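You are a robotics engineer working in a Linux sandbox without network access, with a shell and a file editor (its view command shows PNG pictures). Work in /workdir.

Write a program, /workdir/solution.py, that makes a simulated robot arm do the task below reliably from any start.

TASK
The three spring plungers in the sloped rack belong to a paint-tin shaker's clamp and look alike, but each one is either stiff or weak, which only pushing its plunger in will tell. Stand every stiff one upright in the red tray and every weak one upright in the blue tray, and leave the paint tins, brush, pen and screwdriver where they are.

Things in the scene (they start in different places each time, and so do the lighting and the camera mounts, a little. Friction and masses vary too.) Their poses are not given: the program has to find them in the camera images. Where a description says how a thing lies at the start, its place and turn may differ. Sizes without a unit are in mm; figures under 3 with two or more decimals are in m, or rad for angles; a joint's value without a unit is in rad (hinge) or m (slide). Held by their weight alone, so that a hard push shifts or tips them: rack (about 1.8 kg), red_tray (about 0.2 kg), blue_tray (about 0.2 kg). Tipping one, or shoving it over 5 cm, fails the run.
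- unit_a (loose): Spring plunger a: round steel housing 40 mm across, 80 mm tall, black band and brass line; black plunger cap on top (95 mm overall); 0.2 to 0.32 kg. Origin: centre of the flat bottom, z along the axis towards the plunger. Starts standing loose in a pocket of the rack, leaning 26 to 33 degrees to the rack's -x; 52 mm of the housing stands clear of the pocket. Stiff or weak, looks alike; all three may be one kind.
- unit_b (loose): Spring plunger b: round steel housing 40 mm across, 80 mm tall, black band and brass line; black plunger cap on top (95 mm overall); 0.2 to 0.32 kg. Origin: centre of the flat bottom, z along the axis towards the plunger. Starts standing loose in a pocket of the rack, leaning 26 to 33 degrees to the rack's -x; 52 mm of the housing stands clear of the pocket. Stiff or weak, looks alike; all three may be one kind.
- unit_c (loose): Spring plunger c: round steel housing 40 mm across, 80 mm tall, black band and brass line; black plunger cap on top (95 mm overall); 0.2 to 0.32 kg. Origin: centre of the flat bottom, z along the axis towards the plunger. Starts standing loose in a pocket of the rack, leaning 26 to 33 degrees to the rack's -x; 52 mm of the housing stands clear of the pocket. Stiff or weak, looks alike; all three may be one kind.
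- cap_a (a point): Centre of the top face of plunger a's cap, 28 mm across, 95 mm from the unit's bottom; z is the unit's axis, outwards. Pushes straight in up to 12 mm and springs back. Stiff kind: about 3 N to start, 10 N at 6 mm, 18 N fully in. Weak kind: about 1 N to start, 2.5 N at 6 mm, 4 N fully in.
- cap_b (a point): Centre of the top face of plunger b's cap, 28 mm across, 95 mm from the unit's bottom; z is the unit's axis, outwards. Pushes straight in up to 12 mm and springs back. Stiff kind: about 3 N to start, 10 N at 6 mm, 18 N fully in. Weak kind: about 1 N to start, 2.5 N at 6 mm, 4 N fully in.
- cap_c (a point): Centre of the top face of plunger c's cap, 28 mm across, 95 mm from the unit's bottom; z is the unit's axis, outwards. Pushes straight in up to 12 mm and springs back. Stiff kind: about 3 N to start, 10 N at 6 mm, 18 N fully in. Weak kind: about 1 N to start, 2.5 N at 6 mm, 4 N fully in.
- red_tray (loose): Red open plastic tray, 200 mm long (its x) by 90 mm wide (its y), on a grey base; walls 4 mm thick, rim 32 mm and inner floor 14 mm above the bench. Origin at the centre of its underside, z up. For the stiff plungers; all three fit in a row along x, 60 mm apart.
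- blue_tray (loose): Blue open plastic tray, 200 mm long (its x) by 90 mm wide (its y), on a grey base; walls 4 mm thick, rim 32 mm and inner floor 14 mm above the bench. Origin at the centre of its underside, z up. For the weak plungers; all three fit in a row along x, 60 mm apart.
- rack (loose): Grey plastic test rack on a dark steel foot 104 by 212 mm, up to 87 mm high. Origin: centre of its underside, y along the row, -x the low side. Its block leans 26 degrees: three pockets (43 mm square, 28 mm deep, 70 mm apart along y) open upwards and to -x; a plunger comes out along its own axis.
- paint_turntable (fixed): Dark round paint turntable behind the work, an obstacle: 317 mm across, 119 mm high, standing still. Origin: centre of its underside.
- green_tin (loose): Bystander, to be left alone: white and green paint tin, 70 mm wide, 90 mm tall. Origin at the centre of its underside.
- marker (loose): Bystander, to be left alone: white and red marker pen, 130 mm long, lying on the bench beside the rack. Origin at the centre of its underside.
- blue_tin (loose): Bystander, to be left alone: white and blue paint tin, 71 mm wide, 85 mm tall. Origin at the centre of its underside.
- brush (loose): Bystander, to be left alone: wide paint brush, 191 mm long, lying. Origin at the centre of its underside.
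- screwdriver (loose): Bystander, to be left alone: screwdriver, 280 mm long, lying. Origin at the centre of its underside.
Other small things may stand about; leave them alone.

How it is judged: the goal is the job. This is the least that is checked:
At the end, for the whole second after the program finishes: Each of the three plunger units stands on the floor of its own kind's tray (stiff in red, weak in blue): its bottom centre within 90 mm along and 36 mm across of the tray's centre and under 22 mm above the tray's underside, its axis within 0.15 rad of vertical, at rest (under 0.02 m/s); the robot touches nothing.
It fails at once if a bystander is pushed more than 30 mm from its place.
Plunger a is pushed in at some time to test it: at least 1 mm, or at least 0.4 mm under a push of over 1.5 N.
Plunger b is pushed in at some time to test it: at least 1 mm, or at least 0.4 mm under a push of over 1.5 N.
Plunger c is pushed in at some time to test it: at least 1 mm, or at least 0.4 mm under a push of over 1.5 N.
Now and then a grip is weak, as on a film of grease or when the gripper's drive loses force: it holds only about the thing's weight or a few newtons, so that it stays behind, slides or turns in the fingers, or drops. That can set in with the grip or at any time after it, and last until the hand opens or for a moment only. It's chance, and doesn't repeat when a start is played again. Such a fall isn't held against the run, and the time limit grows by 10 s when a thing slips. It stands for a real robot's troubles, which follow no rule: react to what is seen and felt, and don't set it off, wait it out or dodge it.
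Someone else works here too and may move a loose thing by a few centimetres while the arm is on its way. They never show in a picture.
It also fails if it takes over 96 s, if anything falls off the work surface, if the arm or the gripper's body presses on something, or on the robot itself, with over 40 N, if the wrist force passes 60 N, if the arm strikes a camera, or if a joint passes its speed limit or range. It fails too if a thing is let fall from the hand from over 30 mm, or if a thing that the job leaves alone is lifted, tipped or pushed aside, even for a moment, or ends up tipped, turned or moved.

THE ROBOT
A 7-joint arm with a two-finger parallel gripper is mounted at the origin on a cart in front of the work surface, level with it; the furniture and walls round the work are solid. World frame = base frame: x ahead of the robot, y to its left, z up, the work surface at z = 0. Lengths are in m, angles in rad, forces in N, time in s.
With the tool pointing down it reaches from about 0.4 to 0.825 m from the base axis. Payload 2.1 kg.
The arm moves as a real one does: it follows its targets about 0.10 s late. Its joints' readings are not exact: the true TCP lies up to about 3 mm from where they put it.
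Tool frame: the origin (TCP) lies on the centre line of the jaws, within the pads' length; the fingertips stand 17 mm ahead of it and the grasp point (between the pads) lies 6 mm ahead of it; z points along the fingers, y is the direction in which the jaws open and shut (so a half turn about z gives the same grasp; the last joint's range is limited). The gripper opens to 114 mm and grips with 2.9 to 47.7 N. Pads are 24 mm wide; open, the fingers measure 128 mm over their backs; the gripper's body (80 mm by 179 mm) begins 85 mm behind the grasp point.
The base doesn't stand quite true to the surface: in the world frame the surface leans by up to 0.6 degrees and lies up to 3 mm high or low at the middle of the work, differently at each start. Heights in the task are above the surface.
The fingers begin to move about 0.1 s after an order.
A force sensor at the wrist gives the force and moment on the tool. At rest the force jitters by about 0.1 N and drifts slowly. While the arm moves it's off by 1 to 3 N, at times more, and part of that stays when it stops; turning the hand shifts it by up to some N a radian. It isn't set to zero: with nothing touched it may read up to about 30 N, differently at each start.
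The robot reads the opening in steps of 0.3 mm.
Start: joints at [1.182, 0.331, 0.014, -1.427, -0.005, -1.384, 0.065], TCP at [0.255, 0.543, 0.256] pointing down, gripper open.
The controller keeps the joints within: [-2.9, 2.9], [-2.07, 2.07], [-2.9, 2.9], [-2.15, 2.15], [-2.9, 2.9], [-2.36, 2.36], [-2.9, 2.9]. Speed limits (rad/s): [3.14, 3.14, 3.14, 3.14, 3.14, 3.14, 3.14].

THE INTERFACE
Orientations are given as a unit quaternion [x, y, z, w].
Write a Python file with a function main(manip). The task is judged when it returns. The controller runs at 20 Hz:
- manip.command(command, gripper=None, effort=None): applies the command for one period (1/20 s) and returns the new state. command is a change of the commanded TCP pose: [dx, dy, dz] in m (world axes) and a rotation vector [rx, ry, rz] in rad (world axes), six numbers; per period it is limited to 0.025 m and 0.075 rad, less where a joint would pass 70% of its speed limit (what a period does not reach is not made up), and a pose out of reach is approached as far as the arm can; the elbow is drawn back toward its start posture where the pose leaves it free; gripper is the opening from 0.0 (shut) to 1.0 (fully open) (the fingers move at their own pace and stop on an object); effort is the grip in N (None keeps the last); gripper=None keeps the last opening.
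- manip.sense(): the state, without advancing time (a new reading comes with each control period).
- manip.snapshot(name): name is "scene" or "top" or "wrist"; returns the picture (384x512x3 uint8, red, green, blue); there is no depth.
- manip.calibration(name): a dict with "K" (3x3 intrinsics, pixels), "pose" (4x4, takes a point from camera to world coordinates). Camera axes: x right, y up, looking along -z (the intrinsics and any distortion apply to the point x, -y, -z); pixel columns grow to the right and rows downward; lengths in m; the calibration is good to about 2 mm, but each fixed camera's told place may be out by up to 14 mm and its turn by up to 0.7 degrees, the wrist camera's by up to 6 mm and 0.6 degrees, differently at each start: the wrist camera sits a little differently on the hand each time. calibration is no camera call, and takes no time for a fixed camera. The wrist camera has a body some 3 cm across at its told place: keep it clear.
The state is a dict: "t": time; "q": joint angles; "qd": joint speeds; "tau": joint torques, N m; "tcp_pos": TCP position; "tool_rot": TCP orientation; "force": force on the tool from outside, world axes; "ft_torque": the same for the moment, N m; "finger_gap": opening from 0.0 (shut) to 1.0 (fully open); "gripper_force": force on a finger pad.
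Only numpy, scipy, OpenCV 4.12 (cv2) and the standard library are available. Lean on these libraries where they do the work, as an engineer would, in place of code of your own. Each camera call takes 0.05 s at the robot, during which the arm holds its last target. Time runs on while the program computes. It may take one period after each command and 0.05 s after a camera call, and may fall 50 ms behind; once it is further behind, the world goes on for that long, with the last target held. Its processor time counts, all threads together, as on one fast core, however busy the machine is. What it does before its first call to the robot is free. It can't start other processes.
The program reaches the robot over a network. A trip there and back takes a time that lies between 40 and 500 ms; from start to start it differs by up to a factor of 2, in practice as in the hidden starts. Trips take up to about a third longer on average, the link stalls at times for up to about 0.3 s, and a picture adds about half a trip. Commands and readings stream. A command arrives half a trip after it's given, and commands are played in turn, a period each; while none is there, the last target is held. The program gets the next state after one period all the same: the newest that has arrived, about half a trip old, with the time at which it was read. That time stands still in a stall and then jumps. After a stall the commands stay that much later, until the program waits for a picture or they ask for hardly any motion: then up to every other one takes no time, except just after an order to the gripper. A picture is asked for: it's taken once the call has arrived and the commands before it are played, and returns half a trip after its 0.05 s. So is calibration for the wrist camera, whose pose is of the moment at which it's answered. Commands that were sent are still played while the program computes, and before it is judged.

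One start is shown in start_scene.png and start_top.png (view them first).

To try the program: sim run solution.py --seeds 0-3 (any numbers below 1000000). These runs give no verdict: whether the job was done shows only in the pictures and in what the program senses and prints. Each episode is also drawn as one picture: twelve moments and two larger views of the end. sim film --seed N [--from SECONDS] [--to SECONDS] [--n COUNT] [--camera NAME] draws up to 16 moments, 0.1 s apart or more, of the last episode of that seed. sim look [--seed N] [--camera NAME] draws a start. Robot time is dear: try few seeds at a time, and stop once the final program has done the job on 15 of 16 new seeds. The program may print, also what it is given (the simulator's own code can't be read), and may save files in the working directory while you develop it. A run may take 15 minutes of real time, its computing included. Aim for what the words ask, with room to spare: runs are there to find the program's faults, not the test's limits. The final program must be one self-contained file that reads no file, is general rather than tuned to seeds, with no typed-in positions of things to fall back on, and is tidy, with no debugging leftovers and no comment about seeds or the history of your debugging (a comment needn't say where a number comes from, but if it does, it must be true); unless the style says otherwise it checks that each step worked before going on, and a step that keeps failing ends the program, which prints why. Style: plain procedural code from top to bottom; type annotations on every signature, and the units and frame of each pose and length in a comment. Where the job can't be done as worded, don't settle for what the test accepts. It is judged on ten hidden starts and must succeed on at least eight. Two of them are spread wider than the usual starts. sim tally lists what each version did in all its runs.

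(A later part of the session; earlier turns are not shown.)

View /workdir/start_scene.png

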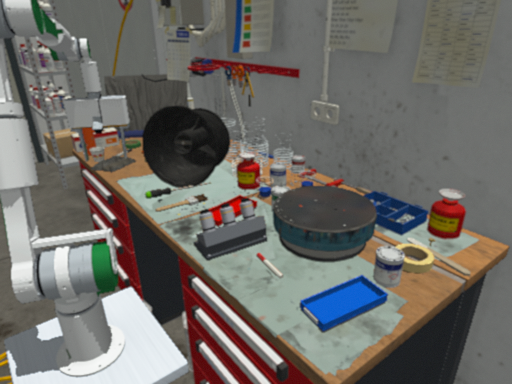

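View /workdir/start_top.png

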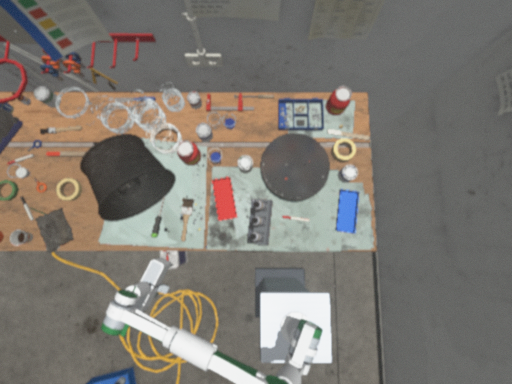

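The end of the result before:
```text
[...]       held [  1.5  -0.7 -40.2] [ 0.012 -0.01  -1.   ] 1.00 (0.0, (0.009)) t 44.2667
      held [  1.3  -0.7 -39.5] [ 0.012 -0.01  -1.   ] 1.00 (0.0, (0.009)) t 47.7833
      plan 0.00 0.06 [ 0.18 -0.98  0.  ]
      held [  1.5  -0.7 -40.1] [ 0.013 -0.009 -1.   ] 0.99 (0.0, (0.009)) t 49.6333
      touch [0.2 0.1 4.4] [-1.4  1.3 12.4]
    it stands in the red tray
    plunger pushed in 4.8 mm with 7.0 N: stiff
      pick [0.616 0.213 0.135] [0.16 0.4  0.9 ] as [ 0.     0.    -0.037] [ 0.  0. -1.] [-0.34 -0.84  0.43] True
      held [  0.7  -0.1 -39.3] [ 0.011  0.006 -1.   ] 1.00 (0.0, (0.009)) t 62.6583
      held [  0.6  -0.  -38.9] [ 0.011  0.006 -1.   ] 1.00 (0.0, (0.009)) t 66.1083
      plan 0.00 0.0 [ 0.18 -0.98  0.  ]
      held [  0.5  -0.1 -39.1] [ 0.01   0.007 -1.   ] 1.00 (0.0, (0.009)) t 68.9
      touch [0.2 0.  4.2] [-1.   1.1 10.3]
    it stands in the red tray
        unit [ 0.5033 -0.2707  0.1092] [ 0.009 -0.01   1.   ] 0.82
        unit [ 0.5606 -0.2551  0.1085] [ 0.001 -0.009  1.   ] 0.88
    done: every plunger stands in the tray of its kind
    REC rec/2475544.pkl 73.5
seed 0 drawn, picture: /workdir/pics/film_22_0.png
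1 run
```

```bash
cd /workdir; cp solution.py dbg.py; sed -i '/#DBG/d' solution.py; awk 'length>120{print FILENAME": "FNR": "length}' solution.py; wc -l solution.py; sed -n '395,1000p' solution.py
```

```text
solution.py: 364: 121
solution.py: 712: 125
solution.py: 747: 122
1126 solution.py
    edges = np.array([[(w, face, PAD_FRONT), (-w, face, PAD_FRONT)], [(-w, face, PAD_FRONT), (-w, face, PAD_REAR)],
                      [(-w, back, PAD_REAR), (w, back, PAD_REAR)], [(w, back, PAD_REAR), (w, back, PAD_FRONT)]])
    points, inward = [], []  # m, tool frame; unit vectors in the picture
    for corners in (edges, edges * [1, -1, 1]):
        pixels = project(arm.lens, arm.mount, corners)
        for ends, (a, b) in zip(corners, pixels):
            normal = normalised(np.array([a[1] - b[1], b[0] - a[0]]))
            points.extend(np.linspace(ends[0], ends[1], 14)[1:-1])
            inward.extend([normal * np.sign(normal @ (pixels.mean(axis=(0, 1)) - a))] * 12)
    points, inward = np.array(points), np.array(inward)

    def misfit(shift: Array, reach: float) -> Array:
        pixels = project(arm.lens, arm.mount, points - shift[..., None, :])
        return (sample(green, pixels - reach * inward) - sample(green, pixels + reach * inward)).mean(axis=-1)

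    shifts = np.mgrid[-4:5, -4:5, -4:5].reshape(3, -1).T * 0.002  # m, tool frame
    coarse = shifts[misfit(shifts, 3.0).argmin()]
    best = minimize(misfit, coarse, args=(1.5,), method="Nelder-Mead",
                    options={"initial_simplex": coarse + 0.001 * np.eye(4, 3), "xatol": 5e-5})
    if -best.fun < 0.012:
        raise StepFailed("the finger pads do not show in the wrist picture")
    arm.mount[:3, 3] += best.x
    for view in views:
        view.pose = view.tool @ arm.mount


# ---------------------------------------------------------------- finding the trays

def fit_tray(view: View, colour: str, grid: Array, yaws: Array) -> tuple[Array, float, float]:
    """Best tray outline on a level grid (m, world): centre (m, world), yaw (rad), share of it seen in colour.

    Of equally good places, as when both ends are hidden, it takes the one nearest the grid's middle.
    """
    hue, saturation, value = cv2.split(cv2.cvtColor(view.rgb, cv2.COLOR_RGB2HSV))
    off = np.abs((hue - {"red": 0.0, "blue": 217.0}[colour] + 180.0) % 360.0 - 180.0)  # degrees
    coloured = (off < 16.0) & (saturation > 0.45) & (value > 25.0)
    evidence = rectified(view, np.where(coloured, 1.0, -0.4).astype(np.float32) * view.clear, grid)
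    penalty = 0.15 * np.linalg.norm(grid - grid.mean(axis=(0, 1)), axis=2)
    cell = np.array([grid[1, 0], grid[0, 1]]) - grid[0, 0]  # m, world
    step = np.linalg.norm(cell[0])
    offsets = plane_grid(np.zeros(3), (0.115, 0.115), step)[..., :2] @ cell / step
    fits = []
    for yaw in yaws:
        local = np.abs(offsets @ frame(UP, heading(yaw))[:, :2])  # m, tray frame
        inside = np.clip((TRAY_SIZE / 2 - local) / step + 0.5, 0.0, 1.0).prod(axis=2).astype(np.float32)
        score = cv2.filter2D(evidence, -1, inside / inside.sum(), borderType=cv2.BORDER_CONSTANT) - penalty
        fits.append((at_height(grid.reshape(-1, 3)[score.argmax()], 0.0), float(yaw), float(score.max())))
    return max(fits, key=lambda fit: fit[2])


def find_tray(top: View, colour: str) -> Tray:
    centre, yaw, share = fit_tray(top, colour, work_area(0.006, TRAY_RIM), np.radians(np.arange(-90, 90, 6)))
    if share < 0.4:
        raise StepFailed(f"the {colour} tray does not show in the top picture")
    return Tray(colour, centre, yaw)


def refit_tray(view: View, tray: Tray, least: float = 0.12) -> bool:
    """Update the tray's pose from a wrist view; False if less than the share least of it shows."""
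    yaw = tray.yaw
    for step, turns in ((0.005, np.arange(-30, 31, 6)), (0.0025, np.arange(-4.5, 5, 1.5)), (0.002, np.zeros(1))):
        grid = plane_grid(np.zeros(3), (0.18, 0.14), step) @ frame(UP, heading(yaw)).T
        grid += at_height(tray.centre, TRAY_RIM - 0.002)
        centre, yaw, share = fit_tray(view, tray.colour, grid, yaw + np.radians(turns))
    if share >= least:
        tray.centre, tray.yaw = centre, yaw
    return share >= least


# ---------------------------------------------------------------- finding the plungers

def cap_contrast(view: View, caps: Array, axis: Array) -> Array:
    """How much each of the points caps (..., 3; m, world) looks like a dark cap ringed by steel."""
    brightness = np.log(view.rgb.mean(axis=2) + 8.0)
    centres = caps[..., None, :] - CAP_SIDE.mean() * axis
    inner, outer = (sample(brightness, project(view.lens, view.pose, centres + radius * spokes(axis, 10)))
                    for radius in (CAP_RADIUS - 0.0045, CAP_RADIUS + 0.004))
    return np.where(inner > 0, np.clip(outer - inner, -0.5, 0.7), 0.0).mean(axis=-1).astype(np.float32)


def find_row(top: View) -> tuple[Array, Array]:
    """Three caps in a row in the top picture: the middle one (m, world) and the row's direction."""
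    step = 0.004  # m
    grid = work_area(step, RACK_CAP_HEIGHT)
    contrast = cap_contrast(top, grid, UP)
    rows = []
    for yaw in np.radians(np.arange(-90, 90, 3)):
        dx, dy, _ = heading(yaw) * RACK_PITCH / step
        ends = [cv2.warpAffine(contrast, np.array([[1, 0, s * dy], [0, 1, s * dx]]), contrast.shape[::-1])
                for s in (-1, 1)]
        score = np.minimum(contrast, np.minimum(*ends))
        rows.append((score.max(), grid.reshape(-1, 3)[score.argmax()], heading(yaw)))
    score, middle, row = max(rows, key=lambda found: found[0])
    if score < 0.12:
        raise StepFailed("the plungers do not show in the top picture")
    return middle, row


def fit_unit(view: View, guess: Unit, height_error: float) -> tuple[Unit, float]:
    """Fit the cap's rim, the brass line, the black band and the flanks to a wrist view, from guess (world).

    height_error (m) is how well the guess knows the cap's height. Returns the unit (world) and the
    share (0 to 1) of those lines that was found where the fit puts them.
    """
    grey = view.rgb.mean(axis=2) + 8.0
    yellow = (view.rgb[..., 0] - view.rgb[..., 2]) / grey
    green = (view.rgb[..., 1] - (view.rgb[..., 0] + view.rgb[..., 2]) / 2) / grey
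    rim, brass, band, flank = range(4)
    kind = np.repeat([rim, brass, band, flank], [36, 36, 36, 20])
    to_camera = normalised(view.pose[:3, 3] - guess.cap + BAND_DEPTH * guess.axis)
    ring, side = spokes(guess.axis, 36), normalised(np.cross(guess.axis, to_camera))
    radial = np.vstack([ring, ring, ring, np.tile([side, -side], (10, 1))])
    near = radial @ to_camera > 0.05
    facing = to_camera @ guess.axis
    cap_side = [np.interp(facing, (0.55, 0.85), limits) for limits in CAP_SIDE.T]
    line_width = 0.003 * np.sqrt(1.0 - facing ** 2) * view.lens[0, 0] / np.linalg.norm(view.pose[:3, 3] - guess.cap)
    zoom = np.clip(line_width / 3.0, 1.0, 3.0)  # widens the line filters for a unit seen from close by
    depth = np.choose(kind, [np.choose(near, cap_side), BRASS_DEPTH, BAND_DEPTH, 0.0])
    depth[kind == flank] = np.linspace(0.032, 0.088, 20)
    radius = np.where(kind == rim, CAP_RADIUS, UNIT_RADIUS)

    def outline(x: Array) -> tuple[Unit, Array, Array]:
        unit = Unit(guess.cap + x[:3], normalised(guess.axis + x[3:] @ ring[[0, 9]]))
        outward = normalised(radial - np.outer(radial @ unit.axis, unit.axis))
        return unit, unit.cap - np.outer(depth, unit.axis) + radius[:, None] * outward, outward

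    def residuals(x: Array, found: Array, normals: Array, used: Array) -> Array:
        off = ((project(view.lens, view.pose, outline(x)[1]) - found) * normals).sum(axis=1)[used]
        return np.r_[off / np.sqrt(1.0 + np.abs(off)), x[:2] / 0.03, x[2] / height_error, x[3:] / 0.12]

    x = np.zeros(5)  # shift of the cap (m, world) and swing of the axis (rad)
    for reach in (9.0, 5.0, 3.0, 2.0):  # pixels searched across each line
        unit, points, outward = outline(x)
        is_flank = (kind == flank)[:, None]
        tangent = np.where(is_flank, unit.axis, np.cross(unit.axis, outward))
        off_cap = outward + np.outer(np.where(near, -1.0, 1.0), unit.axis)
        pixels, along, away = project(view.lens, view.pose, np.stack([points, points + 0.001 * tangent,
                                                                      points + 0.001 * off_cap]))
        normals = normalised((along - pixels)[:, ::-1] * [1, -1])
        normals *= np.sign((normals * (away - pixels)).sum(axis=1))[:, None]
        sight = normalised(view.pose[:3, 3] - points)
        end_on, face_on = sight @ unit.axis, (sight * outward).sum(axis=1)
        visible = np.choose(kind, [end_on > 0.1, face_on > 0.1, face_on > 0.1, np.abs(end_on) < 0.65])
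        visible &= sample(view.clear, pixels) > 0.99
        offsets = zoom * np.arange(-reach - 2.5, reach + 2.6, 0.25)
        b, y, g = (sample(channel, pixels[:, None] + offsets[:, None] * normals[:, None])
                   for channel in (grey, yellow, green))
        b /= b.mean(axis=1, keepdims=True) + 1.0
        rise_b, rise_y, rise_g = (profile[:, 14:-6] - profile[:, 6:-14] for profile in (b, y, g))
        response = np.choose(kind[:, None], [
            rise_b / 0.15,
            (y[:, 10:-10] - np.maximum(y[:, 20:], y[:, :-20])) / 0.07,
            (np.minimum(b[:, 20:], b[:, :-20]) - b[:, 10:-10] + 0.3 * (b[:, 20:] + b[:, :-20] - 2.0).clip(max=0)) / 0.1,
            np.sqrt(rise_b ** 2 + rise_y ** 2 + (3 * rise_g) ** 2) / 0.1])
        shift = offsets[10:-10][response.argmax(axis=1)]
        used = visible & (response.max(axis=1) > 1.0)
        if used.sum() < 10:
            return guess, 0.0
        x = least_squares(residuals, x, args=(pixels + shift[:, None] * normals, normals, used),
                          x_scale=[1, 1, 1, 30, 30], max_nfev=5).x
    agree = used & (np.abs(shift) < 1.4 * zoom)
    rings = (kind == brass) | (kind == band)
    shares = [agree[group].sum() / max(visible[group].sum(), 8) for group in (rings, ~rings)]
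    return outline(x)[0], float(np.sqrt(shares[0] * shares[1]))


def find_units(view: View, guess: Unit, reach: float, count: int, known: Sequence[Unit] = ()) -> list[Unit]:
    """Up to count units, none of the known ones, that stand like guess with their caps within reach (m) of it.

    All are in the world frame; the nearest to guess comes first.
    """
    grid = plane_grid(guess.cap, (reach, reach), 0.003)
    contrast = cv2.GaussianBlur(cap_contrast(view, grid, guess.axis), (0, 0), 0.7)
    peaks = (contrast >= cv2.dilate(contrast, np.ones((11, 11)))) & (contrast > 0.2)
    rank = np.linalg.norm(grid - guess.cap, axis=2) - contrast
    units = []
    for cap in grid[peaks][np.argsort(rank[peaks])][:count + 3]:
        unit, share = fit_unit(view, Unit(cap, guess.axis), 0.006)
        if share > 0.5 and is_new(unit, [*units, *known]):
            units.append(unit)
        if len(units) == count:
            break
    return sorted(units, key=lambda unit: apart(unit, guess))


def above_bench(view: View, unit: Unit) -> Unit:
    """The unit (world), drawn towards the camera as far as it seems sunk into the bench."""
    sunk = UNIT_RADIUS * np.sin(tilt(unit)) - min(unit.cap[2], (unit.cap - UNIT_LENGTH * unit.axis)[2])  # m
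    sight = view.pose[:3, 3] - unit.cap
    return Unit(unit.cap + max(sunk, 0.0) * sight / sight[2], unit.axis)


def find_fallen(view: View, known: list[Unit], height: float) -> Optional[Unit]:
    """A unit in any pose, its middle at about height (m, world), that is none of the known ones."""
    unknown = View(view.rgb, view.lens, view.pose, view.tool, view.clear.copy())
    for other in known:
        blank_out(unknown, hull_points(other))
    grey = view.rgb.mean(axis=2) + 8.0
    yellow = (view.rgb[..., 0] - view.rgb[..., 2]) / grey
    box, slack = np.ones((9, 9), np.uint8), np.ones((4, 4), np.uint8)
    closed = cv2.morphologyEx(grey, cv2.MORPH_CLOSE, box)
    steel = np.clip(1.5 - np.ptp(cv2.blur(view.rgb, (3, 3)), axis=2) / closed / 0.12, 0.0, 1.0) * view.clear
    dark_line = np.clip((1.0 - grey / closed - 0.1) / 0.3, 0.0, 1.0) * unknown.clear
    brass_line = np.clip((cv2.morphologyEx(yellow, cv2.MORPH_TOPHAT, box) - 0.08) / 0.1, 0.0, 1.0)
    rows, columns = np.nonzero((dark_line * steel)[::2, ::2] > 0.5)
    rays = np.column_stack([2 * columns, 2 * rows, np.ones(len(rows))])[::len(rows) // 1200 + 1]
    rays = normalised(rays @ np.linalg.inv(view.lens).T * [1, -1, -1] @ view.pose[:3, :3].T)
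    on_band = view.pose[:3, 3] + rays * ((height + 0.015 - view.pose[2, 3]) / rays[:, 2:])  # m, world
    lines = cv2.dilate(dark_line, slack), cv2.dilate(brass_line, slack)
    axes = [UP] + [np.cos(pitch) * heading(yaw) + np.sin(pitch) * UP
                   for pitch in (0.0, 0.45, 0.9) for yaw in np.radians(np.arange(0, 360, 15))]
    turns = np.radians([-55, -28, 0, 28, 55])[:, None, None]
    guesses = []
    for axis in axes if len(rays) else []:
        front = normalised(np.outer(rays @ axis, axis) - rays)
        arc = UNIT_RADIUS * (np.cos(turns) * front + np.sin(turns) * np.cross(axis, front))
        caps = on_band - UNIT_RADIUS * front + BAND_DEPTH * axis
        band, brass, upper, lower = (project(view.lens, view.pose, caps - depth * axis + arc)
                                     for depth in (BAND_DEPTH, BRASS_DEPTH, 0.043, 0.078))
        plain = sample(steel - dark_line - brass_line, np.vstack([upper[::2], lower[::2]])).mean(axis=0).clip(0.0)
        score = sample(lines[0], band).mean(axis=0) * sample(lines[1], brass).mean(axis=0) * plain
        guesses.append((score.max(), Unit(caps[score.argmax()], axis)))
    guesses.sort(key=lambda guess: -guess[0])
    tried = np.zeros((0, 3))  # centres of the band, m, world
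    for _, guess in guesses[:20]:
        centre = guess.cap - BAND_DEPTH * guess.axis
        if len(tried) == 6 or (np.linalg.norm(tried - centre, axis=1) < 0.035).sum() == 2:
            continue
        tried = np.vstack([tried, centre])
        unit, share = fit_unit(view, guess, 0.03)
        unit, share = fit_unit(view, unit, 0.03) if share > 0.2 else (unit, share)
        if share > 0.7 and is_new(unit, known):
            return above_bench(view, unit)
    return None


def known_units(scene: Scene) -> list[Unit]:
    """The units (world) that wait in the rack or are done."""
    return scene.racked + [in_slot(tray, slot) for tray in scene.trays.values() for slot in tray.filled]


def spot_unit(view: View, scene: Scene, guess: Unit) -> Optional[Unit]:
    """The unit that is being handled, if it shows at or near guess (world)."""
    known = known_units(scene)
    if tilt(guess) < 0.7:
        for unit in find_units(view, guess, 0.03, 1, known):
            return unit
    unit, share = fit_unit(view, guess, 0.015)
    if share > 0.75 and is_new(unit, known):
        return above_bench(view, unit)
    return find_fallen(view, known, (guess.cap - BAND_DEPTH * guess.axis)[2])


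def search_bench(arm: Arm, scene: Scene) -> Unit:
    """Look for a lost unit from above, first below the hand, then over the rest of the work area."""
    print("searching the bench for the plunger")
    spots = plane_grid(np.array([0.58, scene.rack.cap[1] - 0.1, 0.0]), (0.0, 0.3), 0.3)[0]  # m, world
< truncated lines 262-324 >
...(level > 1.0)
    return np.maximum(heights, TIN_HEIGHT * cv2.dilate(lids.astype(np.float32), disc(0.02)))


def height_map(scene: Scene) -> Array:
    """Heights (m, on MAP_GRID) of all that is known to stand on the bench."""
    if scene.obstacles is None:
        scene.obstacles = map_obstacles(scene.top)
    blocks = []  # corners (m, world) and height (m)
    square = np.array([[-1, -1], [-1, 1], [1, 1], [1, -1]])
    for tray in scene.trays.values():
        axes = frame(UP, heading(tray.yaw))[:, :2].T
        blocks.append((tray.centre + square * TRAY_SIZE / 2 @ axes, TRAY_RIM))
        blocks.append((tray.centre + square * (TRAY_SIZE / 2 - 0.005) @ axes, TRAY_FLOOR))
    axes = frame(UP, -scene.rack.axis)[:, :2].T  # the rack's x and y
    blocks.append((scene.rack.cap + (square * (0.052, 0.106) + (0.020, 0.0)) @ axes, 0.012))
    blocks.append((scene.rack.cap + (square * (0.038, 0.106) + (0.034, 0.0)) @ axes, 0.087))
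    blocks.extend((hull_points(unit), unit.cap[2] + 0.006) for unit in known_units(scene))
    heights = np.zeros_like(scene.obstacles)
    for corners, height in blocks:
        cells = np.round((corners - MAP_GRID[0, 0]) / MAP_STEP)[:, [1, 0]].astype(np.int32)
        cv2.fillConvexPoly(heights, cv2.convexHull(cells), height)
    return np.maximum(heights, scene.obstacles)


def box_points(low: tuple[float, ...], high: tuple[float, ...], step: float) -> Array:
    """Points (n, 3) about step apart that fill the box between two corners; m."""
    ticks = [np.linspace(a, b, int(np.ceil((b - a) / step)) + 1) for a, b in zip(low, high)]
    return np.stack(np.meshgrid(*ticks), axis=-1).reshape(-1, 3)


FINGER_POINTS = np.vstack([  # m, tool frame: the room both fingers need to open and shut round a unit
    box_points((-half, UNIT_RADIUS, rear), (half, OPEN_GAP / 2 + thick, front), 0.006) * [1, side, 1]
    for half, thick, rear, front in ((0.012, 0.007, -0.02, FINGERTIP), (0.016, 0.018, -0.07, -0.02)) for side in (-1, 1)])
BODY_POINTS = np.vstack([  # m, tool frame: the gripper's body, the camera and the wrist, with a margin
    box_points((-0.046, -0.096, -0.16), (0.046, 0.096, -0.073), 0.025),
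    box_points((0.06, -0.025, -0.19), (0.112, 0.025, -0.138), 0.026),
    box_points((-0.06, -0.06, -0.38), (0.06, 0.06, -0.18), 0.04)])


def clearance(heights: Array, pose: Pose) -> float:
    """Least height (m) of the open hand at pose above the height map."""
    rooms = []
    for points, least in ((FINGER_POINTS, 0.0), (BODY_POINTS, LOW_THINGS_HEIGHT)):
        points = points @ pose[1].T + pose[0]
        below = map_coordinates(heights, (points - MAP_GRID[0, 0])[:, :2].T / MAP_STEP, order=0)
        rooms.append((points[:, 2] - np.maximum(below, least)).min())
    return float(min(rooms))


def is_reachable(pose: Pose) -> bool:
    """Whether the arm, elbow up, gets to pose inside its joint ranges."""
    wrist = backed_off(pose, WRIST_TO_TCP)[0] - SHOULDER_HEIGHT * UP  # m, from the shoulder
    cos_elbow = (wrist @ wrist - UPPER_ARM ** 2 - FOREARM ** 2) / (2 * UPPER_ARM * FOREARM)
    if not np.cos(2.13) < cos_elbow < np.cos(0.35):
        return False
    elbow = np.arccos(cos_elbow)
    shoulder = (np.arctan2(np.hypot(*wrist[:2]), wrist[2])
                - np.arctan2(FOREARM * np.sin(elbow), UPPER_ARM + FOREARM * cos_elbow))
    forearm = Rotation.from_euler("ZY", [np.arctan2(wrist[1], wrist[0]), shoulder + elbow])
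    q5, bend, q7 = (forearm.inv() * Rotation.from_matrix(pose[1] * [-1, -1, 1])).as_euler("ZYZ")
    vector = pose_vector(pose)
    yaw = vector[5] - np.arctan2(vector[1], vector[0])
    return abs(q5) < 1.7 and 0.4 < bend < 2.28 and abs(q7) < 2.7 and abs(yaw) < 2.7


def pose_cost(heights: Array, pose: Pose) -> float:
    """Low for a reachable, roomy, upright pose; BLOCKED or more if the hand would strike something."""
    if not is_reachable(pose):
        return np.inf
    room = clearance(heights, pose)
    return (1.0 + pose[1][2, 2]) + 30.0 * max(0.012 - room, 0.0) + BLOCKED * (room < 0.0)


def grip(angle: float, depth: float, reach: float) -> Unit:
    """A held unit (tool frame), its axis at angle (rad) to the fingers.

    They aim at the point depth (m) below its cap, and their tips reach (m) past that point.
    """
    axis = np.array([np.sin(angle), 0.0, -np.cos(angle)])
    return Unit((FINGERTIP - reach) * UP + depth * axis, axis)


def plan_standing(heights: Array, held: Unit, tray: Tray) -> tuple[float, float, Array]:
    """Best way to stand held (tool frame) in the tray: cost, slot (m), jaw direction (world)."""
    plans = []
    for order, slot in enumerate(slot for slot in TRAY_SLOTS if slot not in tray.filled):
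        for turn in np.radians(np.arange(-180, 180, 30)):
            jaws = heading(tray.yaw - np.pi / 2 + turn)
            cost = pose_cost(heights, hand_pose(held, in_slot(tray, slot), jaws))
            plans.append((cost + 0.1 * order + 0.2 * abs(turn), slot, jaws))
    return min(plans, key=lambda plan: plan[0])


def plan_pick(scene: Scene, unit: Unit, tray: Tray) -> Optional[tuple[Unit, Array, bool]]:
    """How to grip a loose unit (world): the unit in the tool frame and the jaw direction (world).

    The flag is False if no grip that fits where it lies can also stand it in the tray.
    None if no grip fits at all.
    """
    heights = height_map(scene)
    rolls = spokes(unit.axis, 12) if tilt(unit) < 0.6 else spokes(unit.axis, 24)[[0, 1, 11, 12, 13, 23]]
    plans = []
    for angle, depth in product(np.radians(np.arange(-105, 106, 15)), (0.042, 0.070)):
        picks = []
        for jaws, reach in product(rolls, (0.012, 0.006) if abs(angle) < tilt(unit) + 0.3 else ()):
            held = grip(angle, depth, reach)
            pose = hand_pose(held, unit, jaws)
            if pose[1][2, 2] < -0.6 and is_reachable(backed_off(pose, 0.08)):
                swing = 1.0 - pose[1][:, 0] @ normalised(unit.cap)
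                awkwardness = 0.1 * swing + abs(jaws[2]) + 20.0 * depth - 40.0 * reach
                picks.append((pose_cost(heights, pose) + awkwardness, held, jaws))
        cost, held, jaws = min(picks, key=lambda pick: pick[0], default=(np.inf, None, None))
        if cost < BLOCKED:
            standing = plan_standing(heights, held, tray)[0] if abs(angle) < 1.4 else np.inf
            plans.append((cost + min(standing, BLOCKED), held, jaws, standing < BLOCKED))
    return min(plans, key=lambda plan: plan[0])[1:] if plans else None


# ---------------------------------------------------------------- testing

def over_cap(unit: Unit, depth: float) -> Pose:
    """TCP pose down the axis of a racked unit, the fingertips depth (m) below the top of its cap."""
    return unit.cap + (FINGERTIP - depth) * unit.axis, frame(-unit.axis, row_direction(unit))


def push_cap(arm: Arm, unit: Unit) -> Optional[str]:
    """Push the plunger about halfway in with the shut fingertips: "stiff", "weak", or None if unclear."""
    move(arm, [over_cap(unit, -0.013)], 0.1, gap=0.0)
    set_jaws(arm, 0.0)
    zero = settle(arm)
    rebase(arm)
    depths = []  # of the fingertips below the cap as it was seen, m

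    def touching(state: dict) -> bool:
        depths.append((unit.cap - state["tcp_pos"]) @ unit.axis + FINGERTIP)
        return state["gripper_force"] > 0.2 or (state["force"] - zero) @ unit.axis > 2.5

    kind = None
    if not move(arm, [over_cap(unit, 0.014)], 0.018, stop=touching):
        contact = np.mean(depths[-2:])
        move(arm, [over_cap(unit, contact + 0.008)], 0.02)
        settle(arm)
        force = (settle(arm) - zero) @ unit.axis
        touching(arm.manip.sense())
        stroke = depths[-1] - contact
        weak, stiff = 1.0 + 250.0 * stroke, 3.0 + 1200.0 * stroke  # N, what either spring gives there
        stiffness = (force - weak) / (stiff - weak)  # 0 for the weak spring, 1 for the stiff one
        if stroke > 0.0025 and (-0.4 < stiffness < 0.3 or 0.5 < stiffness < 1.8):
            kind = "stiff" if stiffness > 0.5 else "weak"
        print(f"plunger pushed in {stroke * 1000:.1f} mm with {force:.1f} N: {kind or 'unclear'}")
    move(arm, [over_cap(unit, -0.016)], 0.08)
    set_jaws(arm, OPEN_GAP)
    return kind


def test_next(arm: Arm, scene: Scene) -> tuple[Unit, str]:
    """Test the nearest racked unit; returns it (world) and its kind, the open hand just above it."""
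    for _ in range(TRIES):
        expected = scene.racked[0]
        travel(arm, over_cap(expected, -0.05), TRAVEL_HEIGHT, OPEN_GAP)
        before = find_units(wrist_view(arm), expected, 0.015, 1)
        if before and apart(before[0], expected) < 0.012:
            kind = push_cap(arm, before[0])
            after = find_units(wrist_view(arm), before[0], 0.015, 1)
            if kind and after and apart(after[0], before[0]) < 0.008:
                scene.racked.pop(0)
                return after[0], kind
        print("the plunger is not where it was, or its test was unclear: looking again")
        survey_rack(arm, scene, len(scene.racked))
    raise StepFailed("no clear push test of a plunger")


# ---------------------------------------------------------------- handling

def look_at_hand(arm: Arm, expected: Unit) -> tuple[View, Optional[Unit]]:
    """A wrist view with the load masked, and the held unit (tool frame), None if the hand is empty.

    The unit may have slid or turned from expected (tool frame).
    """
    view = wrist_view(arm)
    held, best = expected, 0.5
    for turn, slide in [(turn, slide) for turn in (0.0, 0.3, -0.3, 0.6, -0.6) for slide in 0.009 * np.arange(5)]:
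        if best > 0.8 or is_empty(arm.manip.sense()):
            break
        swing = Rotation.from_rotvec(turn * LEFT)
        guess = Unit(swing.apply(expected.cap - slide * expected.axis), swing.apply(expected.axis))
        unit, share = fit_unit(view, transformed(view.tool, guess), 0.02)
        unit = transformed(np.linalg.inv(view.tool), unit)
        if share > best and abs(unit.cap[1]) < 0.006:
            held, best = unit, share
    blank_out(view, hull_points(transformed(view.tool, held)))
    return view, None if is_empty(arm.manip.sense()) else held


def let_go(arm: Arm) -> None:
    """Open the jaws and draw the fingers back clear of the unit."""
    if jaw_gap(set_jaws(arm, OPEN_GAP)) < OPEN_GAP - 0.008:
        raise StepFailed("the jaws do not open")
    move(arm, [backed_off((arm.pos, arm.rot), 0.085)], 0.2)


def pick(arm: Arm, unit: Unit, planned: Unit, jaws: Array) -> Optional[Unit]:
    """From just above the unit (world), grip it as planned (tool frame) and lift it free.

    Returns the held unit (tool frame), or None with the unit put back and the hand open above it.
    """
    pose = hand_pose(planned, unit, jaws)
    out = unit.axis if is_racked(unit) else UP
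    zero = arm.manip.sense()["force"]
    move(arm, [backed_off(pose, 0.06)], 0.1)
    advance(arm, pose, 0.06, 8.0, zero)
    settle(arm)
    if np.linalg.norm(arm.pos - pose[0]) < 0.008 and is_firm(set_jaws(arm, 0.0)):
        gripped = transformed(np.linalg.inv(tool_pose(arm.manip.sense())), unit)
        move(arm, [(arm.pos + 0.02 * out, arm.rot)], 0.06)
        view, held = look_at_hand(arm, gripped)
        if held is not None:
            if apart(held, gripped) < (0.007 if is_racked(unit) else 0.015) and is_firm(arm.manip.sense()):
                move(arm, [(arm.pos + 0.04 * out, arm.rot)], 0.15)
                return held
            raised = (transformed(view.tool, held).cap - unit.cap) @ out  # m
            advance(arm, (arm.pos - np.clip(raised, 0.001, 0.02) * out, arm.rot), 0.03, 6.0, arm.manip.sense()["force"])
            settle(arm)
    print("no firm grip: letting go to grip again")
    let_go(arm)
    return None


def resting_place(tray: Tray, slot: float, upright: bool) -> Unit:
    """A unit (world) standing in the tray, or lying in it with its cap outwards, slot (m) along it."""
    if upright:
        return in_slot(tray, slot)
    return Unit(at_height(in_slot(tray, slot + UNIT_LENGTH / 2).cap, TRAY_FLOOR + UNIT_RADIUS), heading(tray.yaw))


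def plan_lying(heights: Array, held: Unit, tray: Tray) -> tuple[float, float, Array]:
    """As plan_standing, to lay held (tool frame) in the outer part of the tray."""
    return min(((pose_cost(heights, hand_pose(held, resting_place(tray, LYING_SLOT, False), jaws)), LYING_SLOT, jaws)
                for jaws in spokes(heading(tray.yaw), 2)), key=lambda plan: plan[0])


def turning_tray(scene: Scene, tray: Tray) -> Tray:
    """A tray to lay a unit in, so that it can be gripped there and then stood in its own tray."""
    for other in sorted(scene.trays.values(), key=lambda other: other is not tray):
        if all(slot < 0.0 for slot in other.filled):
            plan = plan_pick(scene, resting_place(other, LYING_SLOT, False), tray)
            if plan is not None and plan[2]:
                return other
    raise StepFailed("a fallen plunger cannot be turned upright: there is no room to grip it anew")


def lower(arm: Arm, held: Unit, tray: Tray, slot: float, jaws: Array, upright: bool) -> tuple[Optional[Unit], bool]:
    """From above the tray, lower held (tool frame) into slot (m), the jaws along jaws (world), until it touches.

    Returns the held unit as last seen, None if it fell, and whether it got down to the tray's floor.
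    """
    def above(along: float, height: float) -> Pose:
        pos, rot = hand_pose(held, resting_place(tray, along, upright), jaws)
        return pos + height * UP, rot

    sees_tray = above(slot, 0.0)[1][2, 2] < -0.95  # a tilted hand does not, and goes by the look from above
    pause = max(slot, 0.02) if sees_tray and not tray.filled else slot  # m; there the tray's far end shows
    crowded = any(abs(slot - other) < 0.07 for other in tray.filled)
    if (above(pause, 0.0)[1] * arm.rot).sum() < 2.9:
        move(arm, [(arm.pos, above(pause, 0.0)[1])], 0.2, stop=is_empty)
    if move(arm, [above(pause, 0.12)], 0.2, stop=is_empty):
        zero = settle(arm) if crowded else arm.manip.sense()["force"]
        speed, limit = (0.06, 6.0) if crowded else (0.15, 10.0)
        if not is_empty(arm.manip.sense()) and not advance(arm, above(pause, 0.034), speed, limit, zero):
            return held, False
    view, held = look_at_hand(arm, held)
    if held is None or (sees_tray and not refit_tray(view, tray)):
        return held, False
    zero = arm.manip.sense()["force"]
    if np.linalg.norm(above(slot, 0.034)[0] - arm.pos) > 0.006:
        move(arm, [above(slot, 0.034)], 0.14)
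        zero = settle(arm)
    if advance(arm, above(slot, 0.013), 0.035, 5.0, zero):
        advance(arm, above(slot, -0.010), 0.014, 3.0, zero)
    settle(arm)
    return held, arm.manip.sense()["tcp_pos"][2] < above(slot, 0.013)[0][2]


def carry(arm: Arm, scene: Scene, held: Unit, tray: Tray, upright: bool) -> Optional[Unit]:
    """Take held (tool frame) to the tray and stand it there, or else lay it in with its cap outwards.
```

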